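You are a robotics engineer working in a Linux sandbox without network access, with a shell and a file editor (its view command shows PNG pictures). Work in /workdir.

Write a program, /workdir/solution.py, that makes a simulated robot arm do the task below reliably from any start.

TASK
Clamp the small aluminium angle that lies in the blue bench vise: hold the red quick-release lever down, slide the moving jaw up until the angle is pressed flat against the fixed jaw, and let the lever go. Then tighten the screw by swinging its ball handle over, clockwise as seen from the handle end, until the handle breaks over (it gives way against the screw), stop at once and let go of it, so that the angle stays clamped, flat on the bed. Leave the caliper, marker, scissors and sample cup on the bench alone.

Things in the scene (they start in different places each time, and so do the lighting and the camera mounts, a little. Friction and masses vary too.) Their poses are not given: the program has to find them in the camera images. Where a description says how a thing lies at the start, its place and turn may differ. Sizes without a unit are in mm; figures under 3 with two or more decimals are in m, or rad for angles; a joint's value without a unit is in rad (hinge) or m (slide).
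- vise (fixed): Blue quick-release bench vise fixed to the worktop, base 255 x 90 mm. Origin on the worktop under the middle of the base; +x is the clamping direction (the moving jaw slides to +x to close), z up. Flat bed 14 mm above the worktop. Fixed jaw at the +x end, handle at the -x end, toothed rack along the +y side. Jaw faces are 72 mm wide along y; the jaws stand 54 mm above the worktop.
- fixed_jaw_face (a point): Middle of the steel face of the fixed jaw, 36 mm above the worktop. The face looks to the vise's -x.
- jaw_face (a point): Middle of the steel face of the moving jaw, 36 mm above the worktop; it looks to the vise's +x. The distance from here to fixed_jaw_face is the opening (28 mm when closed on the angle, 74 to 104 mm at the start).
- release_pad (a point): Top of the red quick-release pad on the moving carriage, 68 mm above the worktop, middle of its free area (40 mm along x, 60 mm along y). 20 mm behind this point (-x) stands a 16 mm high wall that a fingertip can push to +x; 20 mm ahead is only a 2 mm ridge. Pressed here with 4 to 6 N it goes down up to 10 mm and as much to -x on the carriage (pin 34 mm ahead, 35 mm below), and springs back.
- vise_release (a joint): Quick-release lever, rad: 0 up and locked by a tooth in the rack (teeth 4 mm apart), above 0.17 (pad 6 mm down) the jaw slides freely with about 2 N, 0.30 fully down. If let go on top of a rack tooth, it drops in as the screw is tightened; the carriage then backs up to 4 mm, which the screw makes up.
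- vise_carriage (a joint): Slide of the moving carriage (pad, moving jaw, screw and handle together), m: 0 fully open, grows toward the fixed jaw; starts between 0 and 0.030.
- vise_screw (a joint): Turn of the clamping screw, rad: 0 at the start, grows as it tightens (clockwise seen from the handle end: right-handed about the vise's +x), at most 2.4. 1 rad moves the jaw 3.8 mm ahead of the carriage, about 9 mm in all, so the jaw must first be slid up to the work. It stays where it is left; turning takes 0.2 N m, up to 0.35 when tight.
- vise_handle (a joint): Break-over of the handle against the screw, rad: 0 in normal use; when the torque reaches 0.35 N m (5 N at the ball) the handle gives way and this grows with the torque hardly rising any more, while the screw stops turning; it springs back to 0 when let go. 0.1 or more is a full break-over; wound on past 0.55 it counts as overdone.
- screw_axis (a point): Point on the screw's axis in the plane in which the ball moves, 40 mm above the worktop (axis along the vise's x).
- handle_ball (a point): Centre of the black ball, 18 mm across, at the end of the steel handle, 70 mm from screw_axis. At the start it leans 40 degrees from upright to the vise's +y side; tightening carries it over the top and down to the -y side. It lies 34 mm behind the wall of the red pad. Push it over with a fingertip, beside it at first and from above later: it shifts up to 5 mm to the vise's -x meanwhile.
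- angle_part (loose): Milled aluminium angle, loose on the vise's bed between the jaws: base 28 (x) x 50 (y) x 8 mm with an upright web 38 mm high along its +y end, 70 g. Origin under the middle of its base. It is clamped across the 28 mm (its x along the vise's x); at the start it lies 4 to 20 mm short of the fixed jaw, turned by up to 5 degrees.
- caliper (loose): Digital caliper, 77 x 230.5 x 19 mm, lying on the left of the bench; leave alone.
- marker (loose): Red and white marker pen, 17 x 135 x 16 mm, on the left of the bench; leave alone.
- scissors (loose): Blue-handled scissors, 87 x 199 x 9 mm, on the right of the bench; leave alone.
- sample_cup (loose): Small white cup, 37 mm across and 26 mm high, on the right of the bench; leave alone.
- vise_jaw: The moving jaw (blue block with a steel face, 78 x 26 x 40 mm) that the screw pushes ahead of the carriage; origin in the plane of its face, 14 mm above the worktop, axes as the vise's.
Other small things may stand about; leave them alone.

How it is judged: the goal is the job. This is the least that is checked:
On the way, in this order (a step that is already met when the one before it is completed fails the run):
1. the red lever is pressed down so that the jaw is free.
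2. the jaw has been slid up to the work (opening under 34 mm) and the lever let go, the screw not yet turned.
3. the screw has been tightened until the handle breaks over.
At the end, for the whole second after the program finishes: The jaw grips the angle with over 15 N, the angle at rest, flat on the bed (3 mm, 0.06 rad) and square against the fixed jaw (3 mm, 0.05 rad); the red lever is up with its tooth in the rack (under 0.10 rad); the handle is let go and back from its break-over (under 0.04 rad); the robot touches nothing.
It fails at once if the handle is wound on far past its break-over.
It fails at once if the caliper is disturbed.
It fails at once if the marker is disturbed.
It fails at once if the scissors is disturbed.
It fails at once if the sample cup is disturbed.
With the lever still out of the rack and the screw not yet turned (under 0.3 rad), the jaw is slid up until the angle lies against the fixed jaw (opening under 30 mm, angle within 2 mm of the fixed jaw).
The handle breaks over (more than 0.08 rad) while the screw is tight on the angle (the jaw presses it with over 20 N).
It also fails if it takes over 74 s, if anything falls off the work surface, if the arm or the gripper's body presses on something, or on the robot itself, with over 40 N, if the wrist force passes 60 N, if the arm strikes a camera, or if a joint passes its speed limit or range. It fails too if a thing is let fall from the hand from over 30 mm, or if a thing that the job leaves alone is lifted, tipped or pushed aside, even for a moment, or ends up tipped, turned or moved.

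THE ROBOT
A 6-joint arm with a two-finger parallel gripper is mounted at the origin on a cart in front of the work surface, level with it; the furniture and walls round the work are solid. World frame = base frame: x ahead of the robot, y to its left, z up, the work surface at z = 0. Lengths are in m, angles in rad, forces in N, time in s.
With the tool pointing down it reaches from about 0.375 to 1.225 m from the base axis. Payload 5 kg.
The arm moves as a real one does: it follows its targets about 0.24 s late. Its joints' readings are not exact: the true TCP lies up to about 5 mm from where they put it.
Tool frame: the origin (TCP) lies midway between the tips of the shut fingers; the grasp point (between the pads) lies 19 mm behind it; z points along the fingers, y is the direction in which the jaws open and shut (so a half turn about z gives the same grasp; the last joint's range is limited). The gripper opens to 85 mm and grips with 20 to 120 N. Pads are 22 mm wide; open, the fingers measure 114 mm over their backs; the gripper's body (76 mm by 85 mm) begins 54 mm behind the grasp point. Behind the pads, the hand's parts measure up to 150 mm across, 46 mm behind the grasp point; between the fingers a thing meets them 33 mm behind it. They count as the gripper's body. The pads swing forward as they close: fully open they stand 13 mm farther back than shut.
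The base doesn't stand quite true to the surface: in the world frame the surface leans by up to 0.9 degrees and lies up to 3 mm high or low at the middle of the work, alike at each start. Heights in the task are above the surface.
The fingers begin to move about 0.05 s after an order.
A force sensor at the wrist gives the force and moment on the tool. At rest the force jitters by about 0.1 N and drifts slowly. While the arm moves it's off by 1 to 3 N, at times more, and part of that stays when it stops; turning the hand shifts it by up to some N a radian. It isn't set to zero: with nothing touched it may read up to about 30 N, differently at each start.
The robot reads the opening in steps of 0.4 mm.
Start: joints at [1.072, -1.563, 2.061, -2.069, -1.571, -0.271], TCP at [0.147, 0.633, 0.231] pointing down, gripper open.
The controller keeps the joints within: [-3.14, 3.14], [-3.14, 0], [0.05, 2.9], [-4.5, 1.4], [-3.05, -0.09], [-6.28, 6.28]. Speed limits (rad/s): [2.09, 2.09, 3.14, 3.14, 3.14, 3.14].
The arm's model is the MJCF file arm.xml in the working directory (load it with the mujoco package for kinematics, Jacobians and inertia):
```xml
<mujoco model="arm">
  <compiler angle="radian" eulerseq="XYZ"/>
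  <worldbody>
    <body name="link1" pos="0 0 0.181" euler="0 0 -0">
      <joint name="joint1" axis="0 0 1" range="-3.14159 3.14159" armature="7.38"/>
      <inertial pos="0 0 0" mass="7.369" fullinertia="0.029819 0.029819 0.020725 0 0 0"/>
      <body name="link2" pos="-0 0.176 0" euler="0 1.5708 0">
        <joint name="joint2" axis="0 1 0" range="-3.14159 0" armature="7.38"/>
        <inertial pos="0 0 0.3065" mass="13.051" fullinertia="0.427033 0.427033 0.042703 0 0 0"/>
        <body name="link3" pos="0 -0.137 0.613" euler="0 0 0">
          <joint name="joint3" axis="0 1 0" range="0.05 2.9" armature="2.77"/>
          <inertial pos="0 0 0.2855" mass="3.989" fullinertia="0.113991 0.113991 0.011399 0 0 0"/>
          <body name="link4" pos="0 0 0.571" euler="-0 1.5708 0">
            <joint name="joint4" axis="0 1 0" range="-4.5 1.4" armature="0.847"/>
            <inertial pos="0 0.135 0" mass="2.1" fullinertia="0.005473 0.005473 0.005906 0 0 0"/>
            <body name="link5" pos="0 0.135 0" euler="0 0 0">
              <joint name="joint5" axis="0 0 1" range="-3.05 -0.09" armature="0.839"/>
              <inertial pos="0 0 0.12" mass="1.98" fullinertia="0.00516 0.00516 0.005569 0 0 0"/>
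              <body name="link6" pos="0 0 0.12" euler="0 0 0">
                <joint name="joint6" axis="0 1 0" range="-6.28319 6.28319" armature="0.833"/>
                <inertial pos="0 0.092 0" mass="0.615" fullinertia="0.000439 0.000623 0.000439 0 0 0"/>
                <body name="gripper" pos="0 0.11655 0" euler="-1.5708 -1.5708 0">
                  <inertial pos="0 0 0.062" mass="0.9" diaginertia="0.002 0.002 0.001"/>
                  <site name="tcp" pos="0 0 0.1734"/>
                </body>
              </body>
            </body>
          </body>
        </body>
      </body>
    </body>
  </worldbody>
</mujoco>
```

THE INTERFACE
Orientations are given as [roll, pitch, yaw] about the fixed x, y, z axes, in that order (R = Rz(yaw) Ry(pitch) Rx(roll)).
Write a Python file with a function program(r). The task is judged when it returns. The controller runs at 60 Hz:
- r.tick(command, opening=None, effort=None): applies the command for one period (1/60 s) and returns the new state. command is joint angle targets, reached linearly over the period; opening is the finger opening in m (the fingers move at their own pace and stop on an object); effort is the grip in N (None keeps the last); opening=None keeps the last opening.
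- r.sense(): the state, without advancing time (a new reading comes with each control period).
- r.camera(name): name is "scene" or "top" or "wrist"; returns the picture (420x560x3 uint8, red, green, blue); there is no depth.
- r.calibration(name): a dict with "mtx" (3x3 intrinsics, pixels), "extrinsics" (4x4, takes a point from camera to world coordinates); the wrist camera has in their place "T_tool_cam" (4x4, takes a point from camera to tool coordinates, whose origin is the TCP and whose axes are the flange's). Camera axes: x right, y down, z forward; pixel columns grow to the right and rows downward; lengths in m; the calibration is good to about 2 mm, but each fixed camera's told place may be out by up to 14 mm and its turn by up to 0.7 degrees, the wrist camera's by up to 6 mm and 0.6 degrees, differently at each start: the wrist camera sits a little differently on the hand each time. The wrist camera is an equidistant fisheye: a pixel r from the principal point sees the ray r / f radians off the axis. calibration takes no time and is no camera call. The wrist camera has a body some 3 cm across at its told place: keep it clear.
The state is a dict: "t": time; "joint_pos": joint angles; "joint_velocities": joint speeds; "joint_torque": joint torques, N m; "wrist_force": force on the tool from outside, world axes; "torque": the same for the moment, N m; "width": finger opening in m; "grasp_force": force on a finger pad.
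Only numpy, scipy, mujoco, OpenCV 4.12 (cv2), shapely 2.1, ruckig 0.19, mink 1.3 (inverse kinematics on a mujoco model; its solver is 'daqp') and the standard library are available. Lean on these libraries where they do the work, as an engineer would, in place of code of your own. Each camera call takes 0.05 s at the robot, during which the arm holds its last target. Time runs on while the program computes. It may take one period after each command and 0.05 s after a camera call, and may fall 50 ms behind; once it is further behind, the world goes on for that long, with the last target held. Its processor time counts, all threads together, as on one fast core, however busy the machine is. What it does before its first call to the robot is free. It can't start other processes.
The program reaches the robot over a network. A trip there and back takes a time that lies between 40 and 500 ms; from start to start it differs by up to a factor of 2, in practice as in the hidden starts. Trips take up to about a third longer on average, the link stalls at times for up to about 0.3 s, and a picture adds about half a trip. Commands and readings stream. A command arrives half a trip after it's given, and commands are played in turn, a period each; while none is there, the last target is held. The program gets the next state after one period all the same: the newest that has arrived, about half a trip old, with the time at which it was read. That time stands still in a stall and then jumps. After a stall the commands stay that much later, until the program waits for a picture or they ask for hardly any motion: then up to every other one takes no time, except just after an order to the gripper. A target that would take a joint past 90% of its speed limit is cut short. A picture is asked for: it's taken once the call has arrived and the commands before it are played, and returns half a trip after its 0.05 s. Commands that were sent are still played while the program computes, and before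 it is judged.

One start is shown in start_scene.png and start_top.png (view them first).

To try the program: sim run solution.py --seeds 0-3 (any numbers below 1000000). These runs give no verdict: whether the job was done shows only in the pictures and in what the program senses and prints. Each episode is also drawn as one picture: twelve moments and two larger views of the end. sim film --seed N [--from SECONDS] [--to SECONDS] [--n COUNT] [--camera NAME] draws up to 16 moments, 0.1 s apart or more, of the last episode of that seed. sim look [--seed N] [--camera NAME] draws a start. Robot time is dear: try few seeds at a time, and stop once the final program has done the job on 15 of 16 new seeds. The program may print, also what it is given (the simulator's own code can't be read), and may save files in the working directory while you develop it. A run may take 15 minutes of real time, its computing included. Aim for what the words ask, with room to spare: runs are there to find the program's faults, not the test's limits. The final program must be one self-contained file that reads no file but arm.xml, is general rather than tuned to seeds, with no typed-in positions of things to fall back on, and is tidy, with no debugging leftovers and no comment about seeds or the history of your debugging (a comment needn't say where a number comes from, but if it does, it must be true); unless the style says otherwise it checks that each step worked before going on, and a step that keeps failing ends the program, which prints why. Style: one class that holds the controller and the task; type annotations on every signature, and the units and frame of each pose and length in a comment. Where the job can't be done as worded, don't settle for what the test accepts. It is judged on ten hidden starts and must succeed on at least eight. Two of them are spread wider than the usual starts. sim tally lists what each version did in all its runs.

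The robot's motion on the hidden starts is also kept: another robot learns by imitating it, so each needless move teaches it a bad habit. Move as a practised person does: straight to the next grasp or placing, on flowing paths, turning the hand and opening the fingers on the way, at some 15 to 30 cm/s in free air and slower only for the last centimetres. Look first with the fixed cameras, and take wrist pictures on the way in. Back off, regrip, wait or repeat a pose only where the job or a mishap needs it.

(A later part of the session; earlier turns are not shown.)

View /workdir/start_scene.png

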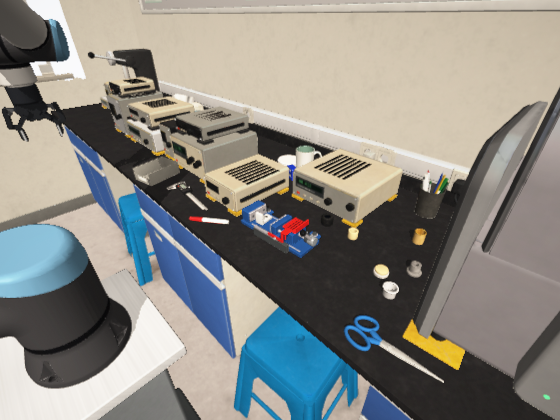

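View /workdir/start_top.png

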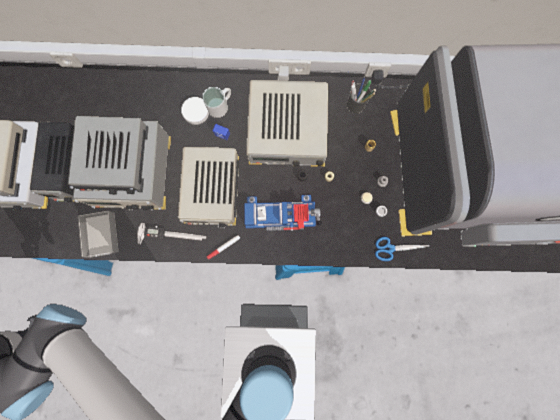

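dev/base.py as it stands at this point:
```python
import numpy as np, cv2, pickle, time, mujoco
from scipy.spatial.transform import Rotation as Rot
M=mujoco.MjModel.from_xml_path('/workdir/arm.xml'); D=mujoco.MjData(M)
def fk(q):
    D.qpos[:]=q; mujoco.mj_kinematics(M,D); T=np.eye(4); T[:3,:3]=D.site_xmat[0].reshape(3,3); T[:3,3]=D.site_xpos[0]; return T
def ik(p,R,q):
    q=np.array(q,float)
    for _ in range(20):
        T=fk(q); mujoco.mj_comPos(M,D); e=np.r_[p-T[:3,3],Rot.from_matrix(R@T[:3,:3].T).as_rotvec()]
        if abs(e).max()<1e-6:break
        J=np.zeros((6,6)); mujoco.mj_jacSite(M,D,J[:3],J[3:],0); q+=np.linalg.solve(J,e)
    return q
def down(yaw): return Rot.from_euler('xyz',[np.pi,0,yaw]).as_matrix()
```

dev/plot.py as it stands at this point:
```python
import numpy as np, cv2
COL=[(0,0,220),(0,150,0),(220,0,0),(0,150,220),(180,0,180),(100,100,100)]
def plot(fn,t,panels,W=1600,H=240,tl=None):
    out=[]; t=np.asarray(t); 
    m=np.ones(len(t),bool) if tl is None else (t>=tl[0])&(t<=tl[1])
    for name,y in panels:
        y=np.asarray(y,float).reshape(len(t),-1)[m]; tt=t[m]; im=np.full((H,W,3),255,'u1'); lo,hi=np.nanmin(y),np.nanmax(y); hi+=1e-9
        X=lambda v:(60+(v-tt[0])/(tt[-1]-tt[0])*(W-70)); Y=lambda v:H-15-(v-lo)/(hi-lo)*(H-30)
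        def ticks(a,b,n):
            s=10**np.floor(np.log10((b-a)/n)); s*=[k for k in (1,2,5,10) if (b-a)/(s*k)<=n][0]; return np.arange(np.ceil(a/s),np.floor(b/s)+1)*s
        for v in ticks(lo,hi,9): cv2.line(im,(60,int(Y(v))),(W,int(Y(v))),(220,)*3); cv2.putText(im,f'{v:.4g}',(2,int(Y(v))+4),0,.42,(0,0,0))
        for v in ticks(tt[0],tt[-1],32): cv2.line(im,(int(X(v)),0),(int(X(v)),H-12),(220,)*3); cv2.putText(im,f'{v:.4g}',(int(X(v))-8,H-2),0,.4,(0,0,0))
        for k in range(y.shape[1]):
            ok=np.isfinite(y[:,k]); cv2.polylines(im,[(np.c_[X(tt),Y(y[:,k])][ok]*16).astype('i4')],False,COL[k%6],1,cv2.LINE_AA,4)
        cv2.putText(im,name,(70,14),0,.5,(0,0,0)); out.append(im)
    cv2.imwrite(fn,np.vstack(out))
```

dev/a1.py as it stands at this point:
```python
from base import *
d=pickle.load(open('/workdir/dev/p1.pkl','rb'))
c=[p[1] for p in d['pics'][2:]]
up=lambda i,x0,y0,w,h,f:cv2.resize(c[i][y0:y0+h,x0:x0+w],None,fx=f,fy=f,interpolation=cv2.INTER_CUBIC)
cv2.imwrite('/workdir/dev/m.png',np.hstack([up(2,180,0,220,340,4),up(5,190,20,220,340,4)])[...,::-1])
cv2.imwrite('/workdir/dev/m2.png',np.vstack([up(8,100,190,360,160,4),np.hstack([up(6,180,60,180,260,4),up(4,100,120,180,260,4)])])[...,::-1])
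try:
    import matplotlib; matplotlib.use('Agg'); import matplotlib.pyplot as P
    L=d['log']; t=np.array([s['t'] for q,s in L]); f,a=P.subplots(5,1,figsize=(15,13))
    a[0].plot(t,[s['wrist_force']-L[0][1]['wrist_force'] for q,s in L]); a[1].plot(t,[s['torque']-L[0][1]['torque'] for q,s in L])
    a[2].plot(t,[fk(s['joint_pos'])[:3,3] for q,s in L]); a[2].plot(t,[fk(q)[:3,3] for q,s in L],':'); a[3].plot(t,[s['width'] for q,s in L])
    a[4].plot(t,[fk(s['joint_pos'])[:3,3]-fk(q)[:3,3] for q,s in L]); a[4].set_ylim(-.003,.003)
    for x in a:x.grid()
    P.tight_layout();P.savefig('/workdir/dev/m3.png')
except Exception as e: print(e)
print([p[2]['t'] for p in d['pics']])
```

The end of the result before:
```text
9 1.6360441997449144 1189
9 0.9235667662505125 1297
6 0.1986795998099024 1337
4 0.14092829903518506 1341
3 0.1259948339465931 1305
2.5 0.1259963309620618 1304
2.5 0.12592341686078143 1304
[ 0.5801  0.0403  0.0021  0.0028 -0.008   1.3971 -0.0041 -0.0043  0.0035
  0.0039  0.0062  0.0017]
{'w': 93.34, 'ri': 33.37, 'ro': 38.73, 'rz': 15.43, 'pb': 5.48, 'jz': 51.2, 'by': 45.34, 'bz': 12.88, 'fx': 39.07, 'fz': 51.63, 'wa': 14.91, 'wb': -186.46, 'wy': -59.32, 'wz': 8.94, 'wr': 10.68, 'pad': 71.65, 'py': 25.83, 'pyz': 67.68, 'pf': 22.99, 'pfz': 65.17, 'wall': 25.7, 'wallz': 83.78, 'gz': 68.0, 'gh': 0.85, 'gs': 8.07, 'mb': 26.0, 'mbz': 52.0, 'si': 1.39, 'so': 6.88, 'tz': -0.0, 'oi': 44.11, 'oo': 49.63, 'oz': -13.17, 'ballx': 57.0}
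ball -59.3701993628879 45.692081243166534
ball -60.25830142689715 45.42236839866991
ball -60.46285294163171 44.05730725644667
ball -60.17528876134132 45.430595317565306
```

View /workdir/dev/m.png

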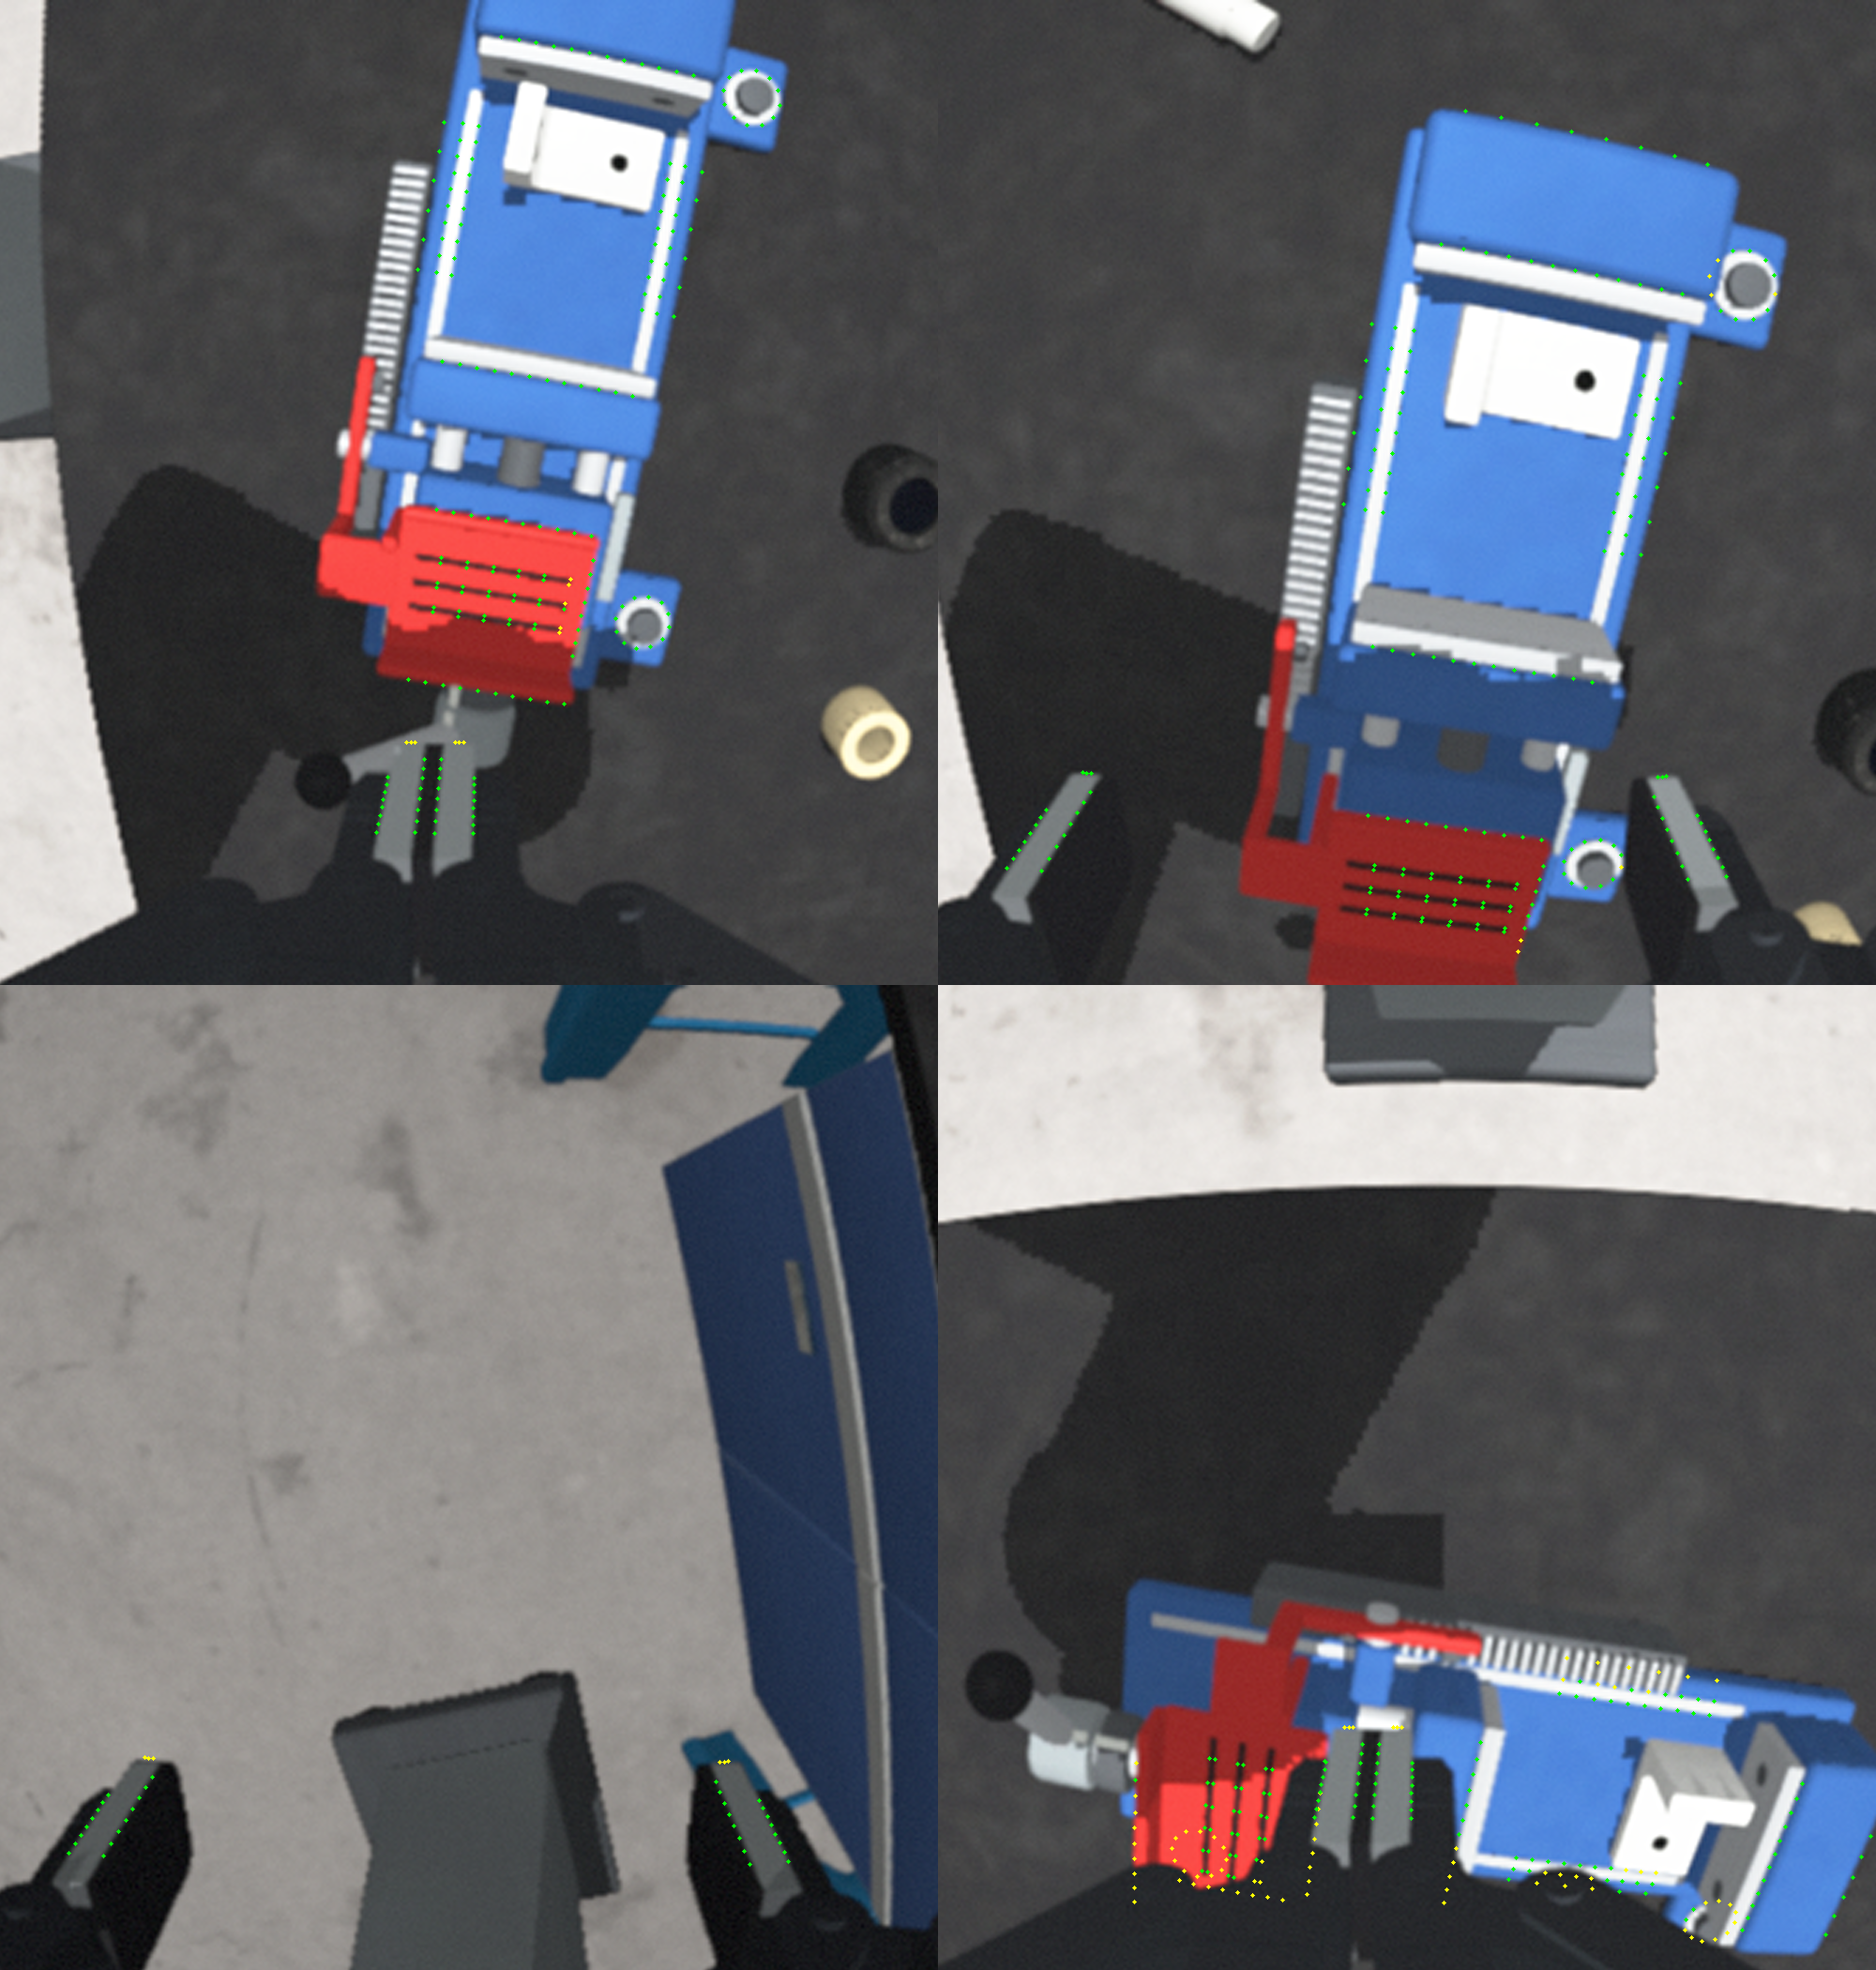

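```bash
cd /workdir/dev; cat > core.py <<'E'
"""Clamp the aluminium angle in the quick-release vise and tighten it to the break-over.

Lengths are in m, angles in rad, forces in N, unless a comment says otherwise.
World frame: the arm's base frame, as the joint readings give it.
Vise frame: origin on the worktop under the middle of the fixed jaw's face, +x the clamping
direction, z up. Tool frame: origin at the TCP, z along the fingers, y across the jaws.
"""
from __future__ import annotations

import itertools
from typing import Any, Callable

import cv2
import mink
import mujoco
import numpy as np
import ruckig
from scipy.interpolate import BPoly
from scipy.ndimage import map_coordinates
from scipy.optimize import least_squares
from scipy.spatial.transform import Rotation

Array = np.ndarray
MM = 1e-3
PERIOD = 1 / 60

# The vise, in the vise frame (m).
PART_WIDTH = 0.028                        # opening when closed on the angle
PAD = np.array([-0.0717, 0.004, 0.068])   # middle of the red pad, x from the moving jaw's face
PIN = PAD + [0.034, 0.0, -0.035]          # the lever's pin, x from the moving jaw's face
AXIS = np.array([-0.1317, 0.0, 0.040])    # screw axis in the ball's plane, x from the moving jaw's face
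HANDLE_LENGTH = 0.070
BALL_RADIUS = 0.009
HANDLE_START = np.radians(-40)            # handle angle from upright, positive towards -y

BLUE, RED, BRIGHT = 0, 1, 2               # channels of a colour map


class ViseClamper:
    """The arm's controller and the clamping task."""

    def __init__(self, robot: Any) -> None:
        self.robot = robot
        self.model = mujoco.MjModel.from_xml_path("arm.xml")
        self.measured = mink.Configuration(self.model)
        self.commanded = mink.Configuration(self.model)
        self.tcp_task = mink.FrameTask("tcp", "site", position_cost=1.0, orientation_cost=1.0)
        self.state = robot.sense()
        self.commanded.update(self.state["joint_pos"])
        start = self._tool_pose()
        self.target = start[:3, 3].copy()                      # commanded TCP, world frame (m)
        self.heading = np.arctan2(start[1, 0], start[0, 0])    # commanded yaw of the tool's x, world frame
        self.speed = 0.0                                       # commanded speed along the path (m/s)
        self.grip: float | None = None                         # commanded finger opening (m)
        self.vise = np.eye(4)                                  # vise frame -> world frame (m)
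        self.opening = 0.0                                     # between the vise's jaws (m)
        self.lever = 0.0
        self.camera_mount = robot.calibration("wrist")["T_tool_cam"]   # camera frame -> tool frame (m)

    # ------------------------------------------------------------------ geometry

    @staticmethod
    def _pose(shift: Array, turn: Array) -> Array:
        """4x4 pose from a translation (m) and a rotation vector (rad)."""
        pose = np.eye(4)
        pose[:3, :3] = Rotation.from_rotvec(turn).as_matrix()
        pose[:3, 3] = shift
        return pose

    @staticmethod
    def _apply(pose: Array, points: Array) -> Array:
        """Points (..., 3; m) carried by a 4x4 pose."""
        return points @ pose[:3, :3].T + pose[:3, 3]

    @staticmethod
    def _swing(points: Array, lever: float) -> Array:
        """Points of the lever (vise frame, x from the moving jaw's face; m) when it is pressed by `lever` rad."""
        c, s = np.cos(lever), np.sin(lever)
        return (points - PIN) @ np.array([[c, 0, s], [0, 1, 0], [-s, 0, c]]) + PIN

    def _tool_pose(self) -> Array:
        """Measured pose, tool frame -> world frame (m)."""
        self.measured.update(self.state["joint_pos"])
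        return self.measured.get_transform_frame_to_world("tcp", "site").as_matrix()

    # ------------------------------------------------------------------ vision

    @staticmethod
    def _colour_maps(picture: Array) -> Array:
        """Blueness, redness (both ratios, so that shadows hardly show) and brightness, each 0..1."""
        red, green, blue = cv2.split(cv2.GaussianBlur(picture.astype(np.float32), (0, 0), 0.6))
        tint = (blue - red) / (blue + red + 20)
        return np.stack([np.maximum(tint, 0), np.maximum(-tint, 0), np.sqrt(green / 255)])

    @staticmethod
    def _sample(maps: Array, channel: Array, pixels: Array) -> Array:
        """Colour map values at pixels (..., 2); NaN outside the picture."""
        layer = np.broadcast_to(channel, pixels.shape[:-1])
        return map_coordinates(maps, [layer, pixels[..., 1], pixels[..., 0]], order=1, cval=np.nan)

    @staticmethod
    def _project(points: Array, mtx: Array, fisheye: bool) -> Array:
        """Pixels of points (..., 3) given in the camera frame (m)."""
        radius = np.hypot(points[..., 0], points[..., 1]) + 1e-12
        scale = np.arctan2(radius, points[..., 2]) / radius if fisheye else 1 / points[..., 2]
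        return points[..., :2] * scale[..., None] * mtx[0, 0] + mtx[:2, 2]

    @staticmethod
    def _grid_search(score: Callable[[Array], Array], centre: Array, step: Array, rounds: int) -> tuple[Array, float]:
        """Best parameters and their score, on ever finer grids round `centre`."""
        grid = np.array(list(itertools.product(range(-2, 3), repeat=len(centre))))
        for level in range(rounds):
            trials = centre + grid * step / 2 ** level
            scores = score(trials)
            centre = trials[scores.argmax()]
        return centre, float(scores.max())

    @staticmethod
    def _colour_patches() -> tuple[Array, Array, Array, Array]:
        """Where the vise is blue or red and where it is not: points (vise frame, m; those that ride
        on the carriage with x from the moving jaw's face), rides, channel and weight."""
        patches = [  # x values, y values, z (mm), rides, channel, weight
            ((11, 22, 34), (-33, -11, 11, 33), 53, 0, BLUE, 1.0),      # fixed jaw
            ((-65, -55), (-28, 0, 28), 14, 0, BLUE, 0.5),              # bed
            ((3,), (-30, -10, 10, 30), 52, 0, BLUE, -0.5),             # fixed jaw's steel plate
            ((46,), (-30, 0, 30), 30, 0, BLUE, -0.5),                  # bench beyond the fixed jaw
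            ((-150, -100, -50, -15), (-51, 51), 12, 0, BLUE, -0.5),    # bench beside the base
            ((-21, -11), (-33, -11, 11, 33), 53, 1, BLUE, 0.5),        # moving jaw
            ((-3,), (-30, -10, 10, 30), 52, 1, BLUE, -0.5),            # moving jaw's steel plate
            ((-91, -76, -68, -53), (-22, -5, 13, 30), 68, 1, RED, 1.0),  # pad
            ((-86, -72, -58), (-31,), 68, 1, RED, -0.3),               # beside the pad
            ((-43,), (-20, 0, 20), 66, 1, RED, -0.3),                  # ahead of the pad
        ]
        rows = np.array([(x * MM, y * MM, z * MM, rides, channel, weight / (len(xs) * len(ys)))
                         for xs, ys, z, rides, channel, weight in patches for x in xs for y in ys])
        return rows[:, :3], rows[:, 3], rows[:, 4], rows[:, 5]

    def _match_vise(self, maps: Array, camera: Array, mtx: Array, fisheye: bool) -> float:
        """Place the vise to a few mm by trying it, at every heading, round each red spot in the
        picture, and return the score. `camera`: camera frame -> world frame (m)."""
        points, rides, channel, weight = self._colour_patches()
        to_camera = np.linalg.inv(camera)

        def score(trials: Array) -> Array:
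            """Rows of trials: pad x and y (world frame, m), heading, opening (m)."""
            pad_x, pad_y, heading, opening = trials.T[..., None]
            x, y = points[:, 0] + (1 - rides) * opening - PAD[0], points[:, 1] - PAD[1]
            c, s = np.cos(heading), np.sin(heading)
            world = np.stack(np.broadcast_arrays(pad_x + c * x - s * y, pad_y + s * x + c * y, points[:, 2]), -1)
            pixels = self._project(self._apply(to_camera, world), mtx, fisheye)
            return np.nan_to_num(self._sample(maps, channel, pixels)) @ weight

        red = cv2.morphologyEx((maps[RED] > 0.3).astype(np.uint8), cv2.MORPH_CLOSE, np.ones((3, 3)))
        _, _, stats, centres = cv2.connectedComponentsWithStats(red)
        trials = []
        for spot in 1 + np.argsort(-stats[1:, cv2.CC_STAT_AREA])[:4]:
            ray = (centres[spot] - mtx[:2, 2]) / mtx[0, 0]
            angle = np.linalg.norm(ray)
            ray = camera[:3, :3] @ np.append(ray, angle / np.tan(angle) if fisheye else 1.0)
            pad = camera[:3, 3] + ray * (PAD[2] - camera[2, 3]) / ray[2]
            trials += itertools.product([pad[0]], [pad[1]], np.radians(np.arange(-180, 180, 4)), (0.075, 0.09, 0.105))
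        if not trials:
            return 0.0
        trials = np.array(trials)
        (pad_x, pad_y, heading, self.opening), best = self._grid_search(
            score, trials[score(trials).argmax()], np.array([0.005, 0.005, 0.04, 0.006]), rounds=3)
        self.vise = self._pose([pad_x, pad_y, 0], [0, 0, heading])
        self.vise[:3, 3] = self._apply(self.vise, np.array([self.opening - PAD[0], -PAD[1], 0]))
        return best

    def _fit_edges(self, maps: Array, project: Callable[[Array, Array], Array], edges: Array,
                   prior: Array) -> tuple[Array, Array]:
        """Parameters (zero at first, with standard deviations `prior`) that lay model edges on the
        picture's, and which edge points were found.

        Rows of `edges`: point, tangent, direction in which the colour rises (3 each, m), channel.
        project(parameters, points) gives pixels.
        """
        points, tangent, rising, channel = edges[:, :3], edges[:, 3:6], edges[:, 6:9], edges[:, 9:10]
        parameters = np.zeros(len(prior))
        for reach in (5.0, 3.0, 2.0):   # pixels
            pixels = project(parameters, points)
            along = project(parameters, points + tangent * MM) - pixels
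            normal = along[:, ::-1] * [-1, 1] / np.linalg.norm(along, axis=1, keepdims=True)
            normal *= np.sign(np.sum(normal * (project(parameters, points + rising * MM) - pixels), 1))[:, None]
            offsets = np.arange(-reach - 0.75, reach + 0.76, 0.25)
            profile = self._sample(maps, channel, pixels[:, None] + offsets[:, None] * normal[:, None])
            slope, offsets = np.nan_to_num(profile[:, 6:] - profile[:, :-6]), offsets[3:-3]
            peak, strength = offsets[slope.argmax(1)], slope.max(1)
            share = np.maximum(slope - 0.7 * strength[:, None], 0) * (abs(offsets - peak[:, None]) < 1.6)
            seen = pixels + normal * (share @ offsets / (share.sum(1) + 1e-9))[:, None]
            found = (strength > 0.07) & (abs(peak) < reach)

            def misses(trial: Array) -> Array:
                return np.sum((project(trial, points) - seen) * normal, 1)

            def residuals(trial: Array) -> Array:
                miss = misses(trial)[found] / 0.4
                softness = (reach - 1) ** 2
                return np.append(np.sign(miss) * np.sqrt(softness * np.log1p(miss ** 2 / softness)), trial / prior)

            parameters = least_squares(residuals, parameters, x_scale=prior, method="lm", ftol=1e-3).x
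        return parameters, found & (abs(misses(parameters)) < 1.0)

    @staticmethod
    def _edge(start: tuple, end: tuple, rising: tuple, channel: int, count: int) -> Array:
        """Rows for _fit_edges along a straight edge from start to end (mm, in the model's frame)."""
        tangent = np.subtract(end, start) / np.linalg.norm(np.subtract(end, start))
        return np.c_[np.linspace(start, end, count) * MM, np.tile([*tangent, *rising, channel], (count, 1))]

    def _finger_edges(self) -> Array:
        """Outline of the grey flanks of the fully open fingers' pads (tool frame)."""
        rows = []
        for side in (1, -1):
            rows += [self._edge((11, 44.1 * side, -19), (11, 44.1 * side, -43), (0, side, 0), BRIGHT, 10),
                     self._edge((11, 49.6 * side, -25), (11, 49.6 * side, -43), (0, -side, 0), BRIGHT, 10),
                     self._edge((11, 45.5 * side, -13.2), (11, 48 * side, -13.2), (0, 0, -1), BRIGHT, 4)]
        return np.vstack(rows)

    def _vise_edges(self) -> tuple[Array, Array, Array]:
        """Edges of the fixed part (vise frame), and of the moving jaw and the lever (x from that jaw's face)."""
        fixed = [self._edge((5.5, -30, 51.2), (5.5, 30, 51.2), (1, 0, 0), BLUE, 14),      # back of the steel plate
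                 self._edge((39.1, -30, 51.6), (39.1, 30, 51.6), (-1, 0, 0), BLUE, 8)]    # far side of the jaw
        if self.opening > 0.06:
            for y, z, rising in ((33.4, 15.4, -1), (38.7, 15.4, 1), (45.3, 12.9, -1)):    # rails, side of the base
                fixed += [self._edge((-15, y * side, z), (15 - self.opening / MM, y * side, z),
                                     (0, rising * side, 0), BLUE, 8) for side in (1, -1)]
        for x, angle in itertools.product((14.9, -186.5), np.radians(np.arange(0, 360, 24))):   # bolt washers
            c, s = np.cos(angle), np.sin(angle)
            fixed.append([(x + 10.7 * c) * MM, (-59.3 + 10.7 * s) * MM, 8.9 * MM, -s, c, 0, c, s, 0, BLUE])
        jaw = self._edge((-5.5, -30, 51.2), (-5.5, 30, 51.2), (-1, 0, 0), BLUE, 14)       # back of the steel plate
        lever = [self._edge((-88, -25.8, 67.7), (-56, -25.8, 67.7), (0, 1, 0), RED, 8),   # side of the pad
                 self._edge((-48.7, -20, 65.2), (-48.7, 28, 65.2), (-1, 0, 0), RED, 8),   # front of the pad
                 self._edge((-97.4, -20, 83.8), (-97.4, 28, 83.8), (1, 0, 0), RED, 8)]    # top of the wall
        for x, side in itertools.product((-79.8, -71.7, -63.6), (1, -1)):                 # grooves in the pad
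            lever.append(self._edge((x + 0.85 * side, -16, 68), (x + 0.85 * side, 24, 68), (side, 0, 0), RED, 4))
        return np.vstack(fixed), jaw, np.vstack(lever)

    def _calibrate_on_fingers(self, maps: Array, mtx: Array) -> float:
        """Correct the wrist camera's mount from where it sees the open fingers; return the share of edges found."""
        edges = self._finger_edges()
        to_camera = np.linalg.inv(self.camera_mount)

        def contrast(shifts: Array) -> Array:
            """Rows of shifts: displacement of the fingers, tool frame (m)."""
            inside, outside = (self._sample(maps, BRIGHT, self._project(self._apply(
                to_camera, edges[:, :3] + side * 1.2 * MM * edges[:, 6:9] + shifts[:, None]), mtx, True))
                for side in (1, -1))
            return np.clip(inside - outside, 0, 0.25).mean(1)

        shifts = np.array(list(itertools.product(np.arange(-8, 9, 2) * MM, repeat=3)))
        shift, _ = self._grid_search(contrast, shifts[contrast(shifts).argmax()], np.full(3, MM), rounds=1)

        def moved(change: Array) -> Array:
            return self._pose(change[:3], change[3:]) @ to_camera @ self._pose(shift, np.zeros(3))

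        change, found = self._fit_edges(
            maps, lambda change, points: self._project(self._apply(moved(change), points), mtx, True),
            edges, np.array([0.004, 0.004, 0.004, 0.003, 0.003, 0.003]))
        self.camera_mount = np.linalg.inv(moved(change))
        self.dbg_f = (self._project(self._apply(moved(change), edges[:, :3]), mtx, True), found)
        return float(found.mean())

    def _fit_vise(self, maps: Array, mtx: Array, prior: Array) -> float:
        """Refine the vise's pose, opening and lever angle from a wrist picture; return the share of edges found.
        `prior`: doubt in the shift (m) and turn (rad) in the vise frame, the opening (m) and the lever (rad)."""
        fixed, jaw, lever = self._vise_edges()
        to_camera = np.linalg.inv(self._tool_pose() @ self.camera_mount) @ self.vise

        def project(change: Array, points: Array) -> Array:
            points = points.copy()
            points[-len(lever):] = self._swing(points[-len(lever):], self.lever + change[7])
            points[len(fixed):, 0] -= self.opening + change[6]
            return self._project(self._apply(to_camera @ self._pose(change[:3], change[3:6]), points), mtx, True)

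        change, found = self._fit_edges(maps, project, np.vstack([fixed, jaw, lever]), prior)
        self.dbg_v = (project(change, np.vstack([fixed, jaw, lever])[:, :3]), found)
        self.vise = self.vise @ self._pose(change[:3], change[3:6])
        self.opening += change[6]
        self.lever += change[7]
        return float(found.mean())

    # ------------------------------------------------------------------ motion

    def _command(self, point: Array, heading: float) -> None:
        """Command one period: TCP at `point` (world frame, m), pointing down, its x at `heading`."""
        self.target, self.heading = point, heading
        self.tcp_task.set_target(mink.SE3.from_rotation_and_translation(
            mink.SO3.from_rpy_radians(np.pi, 0.0, heading), point))
        for _ in range(2):
            self.commanded.integrate_inplace(
                mink.solve_ik(self.commanded, [self.tcp_task], PERIOD, "daqp", damping=1e-9, limits=[]), PERIOD)
        self.state = self.robot.tick(self.commanded.q, self.grip)
E
cat > rec.py <<'E'

import pickle as _pk, time as _tm
class _Rec:
    def __init__(s,r): s.r=r; s.log=[]; s.pics=[]; s.marks=[]
    def tick(s,q,opening=None,effort=None):
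        st=s.r.tick(q,opening,effort); s.log.append((np.array(q),st)); return st
    def sense(s): return s.r.sense()
    def calibration(s,n): return s.r.calibration(n)
    def camera(s,n):
        im=s.r.camera(n); s.pics.append((n,im,s.r.sense(),len(s.log))); return im
    def save(s,**k):
        fn=f'/workdir/dev/logs/{int(_tm.time()*1000)}.pkl'
        _pk.dump(dict(log=s.log,pics=s.pics,marks=s.marks,cal={n:s.r.calibration(n) for n in ('top','wrist','scene')},**k),open(fn,'wb')); print(fn)
E
mkdir -p logs; cat > t1.py <<'E'
import os,sys,time,pickle; sys.path.insert(0,'/workdir/dev'); os.chdir('/workdir')
from core import *
d=pickle.load(open('dev/p1.pkl','rb'))
class R:
    def sense(s): return d['pics'][0][2]
    def calibration(s,n): return d['cal'][n]
    def tick(s,q,o): return s.sense()
c=ViseClamper(R()); t=time.time()
for im in [d['pics'][0][1]]+[cv2.imread(f'pics/look_{i}.png')[...,::-1] for i in range(1,9)]:
    t=time.time();s=c._match_vise(c._colour_maps(im),d['cal']['top']['extrinsics'],d['cal']['top']['mtx'],False)
    print(round(s,2),c.vise[:3,3].round(4),np.degrees(np.arctan2(c.vise[1,0],c.vise[0,0])).round(1),c.opening,time.time()-t)
K=d['cal']['wrist']['mtx']
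for i in (2,7):
    c.camera_mount=d['cal']['wrist']['T_tool_cam'];t=time.time()
    print(c._calibrate_on_fingers(c._colour_maps(d['pics'][i][1]),K),time.time()-t); e=np.linalg.inv(d['cal']['wrist']['T_tool_cam'])@c.camera_mount; print(e[:3,3],Rotation.from_matrix(e[:3,:3]).as_rotvec())
for i in range(3,8):
    c.state=d['pics'][i][2];m=c._colour_maps(d['pics'][i][1]);t=time.time();c.lever=0
    s=c._match_vise(m,c._tool_pose()@c.camera_mount,K,True);print(round(s,2),c.vise[:3,3].round(4),c.opening)
    s=c._fit_vise(m,K,np.array([.005,.005,.005,.01,.01,.05,.005,.001]));print('   ',round(s,2),c.vise[:3,3].round(4),Rotation.from_matrix(c.vise[:3,:3]).as_euler('xyz',degrees=True).round(2),round(c.opening,4),c._apply(c.vise,PAD-[c.opening,0,0]).round(4),time.time()-t)
t=time.time()
for k in range(100):c._command(c.target+1e-4,c.heading)
print((time.time()-t)/100)
E
python t1.py
```

```text
1.06 [0.5853 0.0411 0.    ] 79.4 0.0945 0.07668685913085938
1.08 [0.5308 0.0617 0.    ] 103.4 0.09749999999999999 0.049275875091552734
1.12 [0.6282 0.0135 0.    ] 79.4 0.0885 0.04913616180419922
1.03 [0.4984 0.0199 0.    ] 92.6 0.102 0.05099225044250488
0.99 [0.5459 0.009  0.    ] 79.4 0.09 0.04912757873535156
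0.99 [ 4.789e-01 -3.000e-04  0.000e+00] 84.6 0.102 0.04981088638305664
0.97 [ 0.5016 -0.0356  0.    ] 85.1 0.075 0.0440516471862793
1.04 [0.5623 0.0775 0.    ] 82.3 0.09899999999999999 0.045145273208618164
1.04 [0.5414 0.0377 0.    ] 99.4 0.0795 0.04046821594238281
0.8333333333333334 0.031162261962890625
[-0.00373694 -0.00489146  0.00470004] [0.00057295 0.00196916 0.0005888 ]
1.0 0.03151297569274902
[-0.00361985 -0.00480649  0.00356295] [0.00053404 0.00243203 0.00267788]
1.25 [0.5748 0.0356 0.    ] 0.087
    0.95 [0.5797 0.0396 0.0018] [ 3.000e-02 -2.600e-01  7.993e+01] 0.0933 [ 0.5469 -0.1224  0.069 ] 0.07715702056884766
1.01 [0.5836 0.0356 0.    ] 0.09
    0.86 [0.5797 0.0397 0.0017] [-7.000e-02 -2.900e-01  7.999e+01] 0.0931 [ 0.547  -0.1223  0.0689] 0.0743868350982666
1.06 [0.5826 0.0353 0.    ] 0.09
    0.8 [0.5796 0.0395 0.0018] [ 2.000e-02 -2.700e-01  8.005e+01] 0.0931 [ 0.5471 -0.1224  0.069 ] 0.0735921859741211
1.0 [0.5826 0.0374 0.    ] 0.0915
    0.88 [0.5798 0.04   0.0017] [ 0.12 -0.31 79.96] 0.0932 [ 0.5472 -0.1221  0.0688] 0.07100081443786621
1.37 [0.5774 0.0406 0.    ] 0.093
    0.97 [0.5799 0.0398 0.0018] [-0.23 -0.26 80.01] 0.0933 [ 0.547  -0.1222  0.0691] 0.08352208137512207
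0.00013271570205688476
```

```bash
cd /workdir/dev; cat > exp1_body.py <<'E'
def program(r):
    r=_Rec(r); c=ViseClamper(r); info={}
    try: run(r,c,info)
    finally: r.save(info=info,vise=c.vise)
def run(r,c,info):
    cal=r.calibration('top'); K=r.calibration('wrist')['mtx']
    print(c._match_vise(c._colour_maps(r.camera('top')),cal['extrinsics'],cal['mtx'],False))
    W=lambda p:c._apply(c.vise,np.array(p,float))
    V=lambda p:c._apply(np.linalg.inv(c.vise),p)
    hd=lambda:np.arctan2(c.vise[1,0],c.vise[0,0])
    def hold(t):
        for _ in range(int(t*60)): c._command(c.target,c.heading)
    def go(p,T):
        p0,h0,p=c.target,c.heading,W(p);n=int(T*60)
        for k in range(1,n+1):
            u=k/n;u=u**3*(10-15*u+6*u*u);c._command(p0+(p-p0)*u,h0+(hd()-h0)*u)
    def mark(n): r.marks.append((n,c.state['t'])); print(n,c.state['t'],(V(c._tool_pose()[:3,3])*1e3).round(1))
    def look(first=False):
        hold(.6); m=c._colour_maps(r.camera('wrist')); c.state=r.sense()
        if first:
            print('fing',c._calibrate_on_fingers(m,K)); print(c._match_vise(m,c._tool_pose()@c.camera_mount,K,True))
        s=c._fit_vise(m,K,np.array([.005,.005,.005,.01,.01,.05,.005,.001] if first else [.001,.001,.001,.002,.002,.003,.003,.08]))
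        print('fit',s,c.vise[:3,3].round(4),Rotation.from_matrix(c.vise[:3,:3]).as_euler('xyz',degrees=True).round(2),c.opening,c.lever)
    go(PAD+[.02-c.opening,0,.13],3.5); look(True); c.grip=0.0; w=c.opening; info['w']=w
    tip=lambda a:c._swing(PAD+[.008,0,0],a)-[w+.011,0,0]
    go(tip(-.15),1.5); hold(.8); F0=np.mean([s['wrist_force'] for q,s in r.log[-10:]],0); F=lambda:(c.state['wrist_force']-F0)@c.vise[:3,:3]
    mark('press'); a=-.15
    while a<.4 and F()[2]<16: a+=.1/60; c._command(W(tip(a)),hd())
    print('a',a); mark('bottom'); hold(.6); go(tip(.24),.5); hold(.6); mark('slide')
    x=w-.028-.003; go(tip(.24)+[x,0,0],2.5); mark('creep')
    while x<w-.028+.01 and F()[0]>-12 and F()[2]<25: x+=.0015/60; c._command(W(tip(.24)+[x,0,0]),hd())
    print('over',x-(w-.028)); mark('stop'); hold(.6); x=w-.028; mark('release')
    for a in np.linspace(.24,-.1,60): c._command(W(tip(a)+[x,0,0]),hd())
    go(PAD+[-.028,0,.045],.8); c.opening=.028; look()
    w=c.opening; info['w2']=w
    def fing(th):
        b=AXIS+[-w-.002,-.07*np.sin(th),.07*np.cos(th)]
        return b+([0,.009+.007,.009*th] if th<0 else [0,.009*np.cos(th)+.007,.009*np.sin(th)])
    go(fing(HANDLE_START)+[0,.015,.03],1.2); go(fing(HANDLE_START)+[0,.015,0],.6); hold(.8); F0=np.mean([s['wrist_force'] for q,s in r.log[-10:]],0); mark('ball')
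    p=fing(HANDLE_START)
    for y in np.linspace(.015,0,90): c._command(W(p+[0,y,0]),hd())
    th=HANDLE_START; mark('turn'); hist=[]; end=1.5
    while th<end and np.linalg.norm(F())<25:
        th+=.2/60; c._command(W(fing(th)),hd()); f=F(); hist.append(f[1]*np.cos(th-.08)+f[2]*np.sin(th-.08))
        if end==1.5 and len(hist)>60 and np.mean(hist[-15:])>4.5: end=th+.2; mark('break')
    print('th',th); mark('end'); hold(1); r.camera('wrist'); r.camera('scene'); mark('back')
    for t in np.linspace(th,th-.6,120): c._command(W(fing(t)),hd())
    go(V(c.target)+[0,.005,.04],1); hold(.6); r.camera('wrist')
E
cat core.py rec.py exp1_body.py > exp1.py; cd ..; sim run dev/exp1.py --seeds 0-0
cat > dev/show.py <<'E'
import sys,glob; sys.path.insert(0,'/workdir/dev')
from base import *
from plot import plot
fs=sorted(glob.glob('/workdir/dev/logs/*.pkl')); d=pickle.load(open(fs[int(sys.argv[1])],'rb'))
L=d['log']; t=np.array([s['t'] for q,s in L]); V=d['vise']; Vi=np.linalg.inv(V)
tl=(float(sys.argv[2]),float(sys.argv[3])); i0=np.searchsorted(t,tl[0])
F=np.array([s['wrist_force'] for q,s in L])@V[:3,:3]; Mo=np.array([s['torque'] for q,s in L])@V[:3,:3]
F-=F[i0:i0+10].mean(0); Mo-=Mo[i0:i0+10].mean(0)
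p=np.array([(Vi@fk(s['joint_pos']))[:3,3] for q,s in L])*1e3; pc=np.array([(Vi@fk(q))[:3,3] for q,s in L])*1e3
plot(sys.argv[4] if len(sys.argv)>4 else '/workdir/dev/m.png',t,[('F xyz',F),('M/0.173 (Fx,Fy)',np.c_[-Mo[:,1],Mo[:,0]]/.1734),('x',np.c_[p[:,0],pc[:,0]]),('y',np.c_[p[:,1],pc[:,1]]),('z',np.c_[p[:,2],pc[:,2]])],tl=tl)
print(d['marks'])
E
```

```text
seed 0: stopped at 23.80 s: the force at the wrist passed 60 N (23.8 s)
  peaks (forces smoothed over 0.04 s; joint_speed as a share of its limit): {'wrist_N': 60.09, 'joint_speed': 0.5}
  printed:
    1.0557691110516316
    fing 1.0
    1.3961074026259062
    fit 0.9506172839506173 [0.5798 0.0395 0.0011] [ 0.08 -0.26 79.87] 0.0933805613922233 -0.00021190899469529956
    press 6.725 [-162.7    3.9   71.8]
    a 0.22666666666666713
    bottom 10.4917 [-174.4    3.6   63.1]
    slide 12.1917 [-176.2    3.2   62.3]
    creep 14.7 [-115.6    3.1   62.3]
    over -0.0030000000000000027
    stop 14.7 [-115.6    3.1   62.3]
    release 15.2917 [-113.8    3.1   62.3]
    fit 0.6578947368421053 [0.5798 0.0396 0.001 ] [-6.000e-02 -2.900e-01  7.991e+01] 0.030188309534016734 -0.18169422717578887
    ball 20.4667 [-163.9   76.    87.4]
    turn 21.975 [-164.    65.    87.1]
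    th -0.6914650341310652
    end 22.0 [-164.    64.7   87.1]
    back 23.0 [-164.5   61.5   87.9]
seed 0 drawn, picture: /workdir/pics/film_3_0.png
1 run
```

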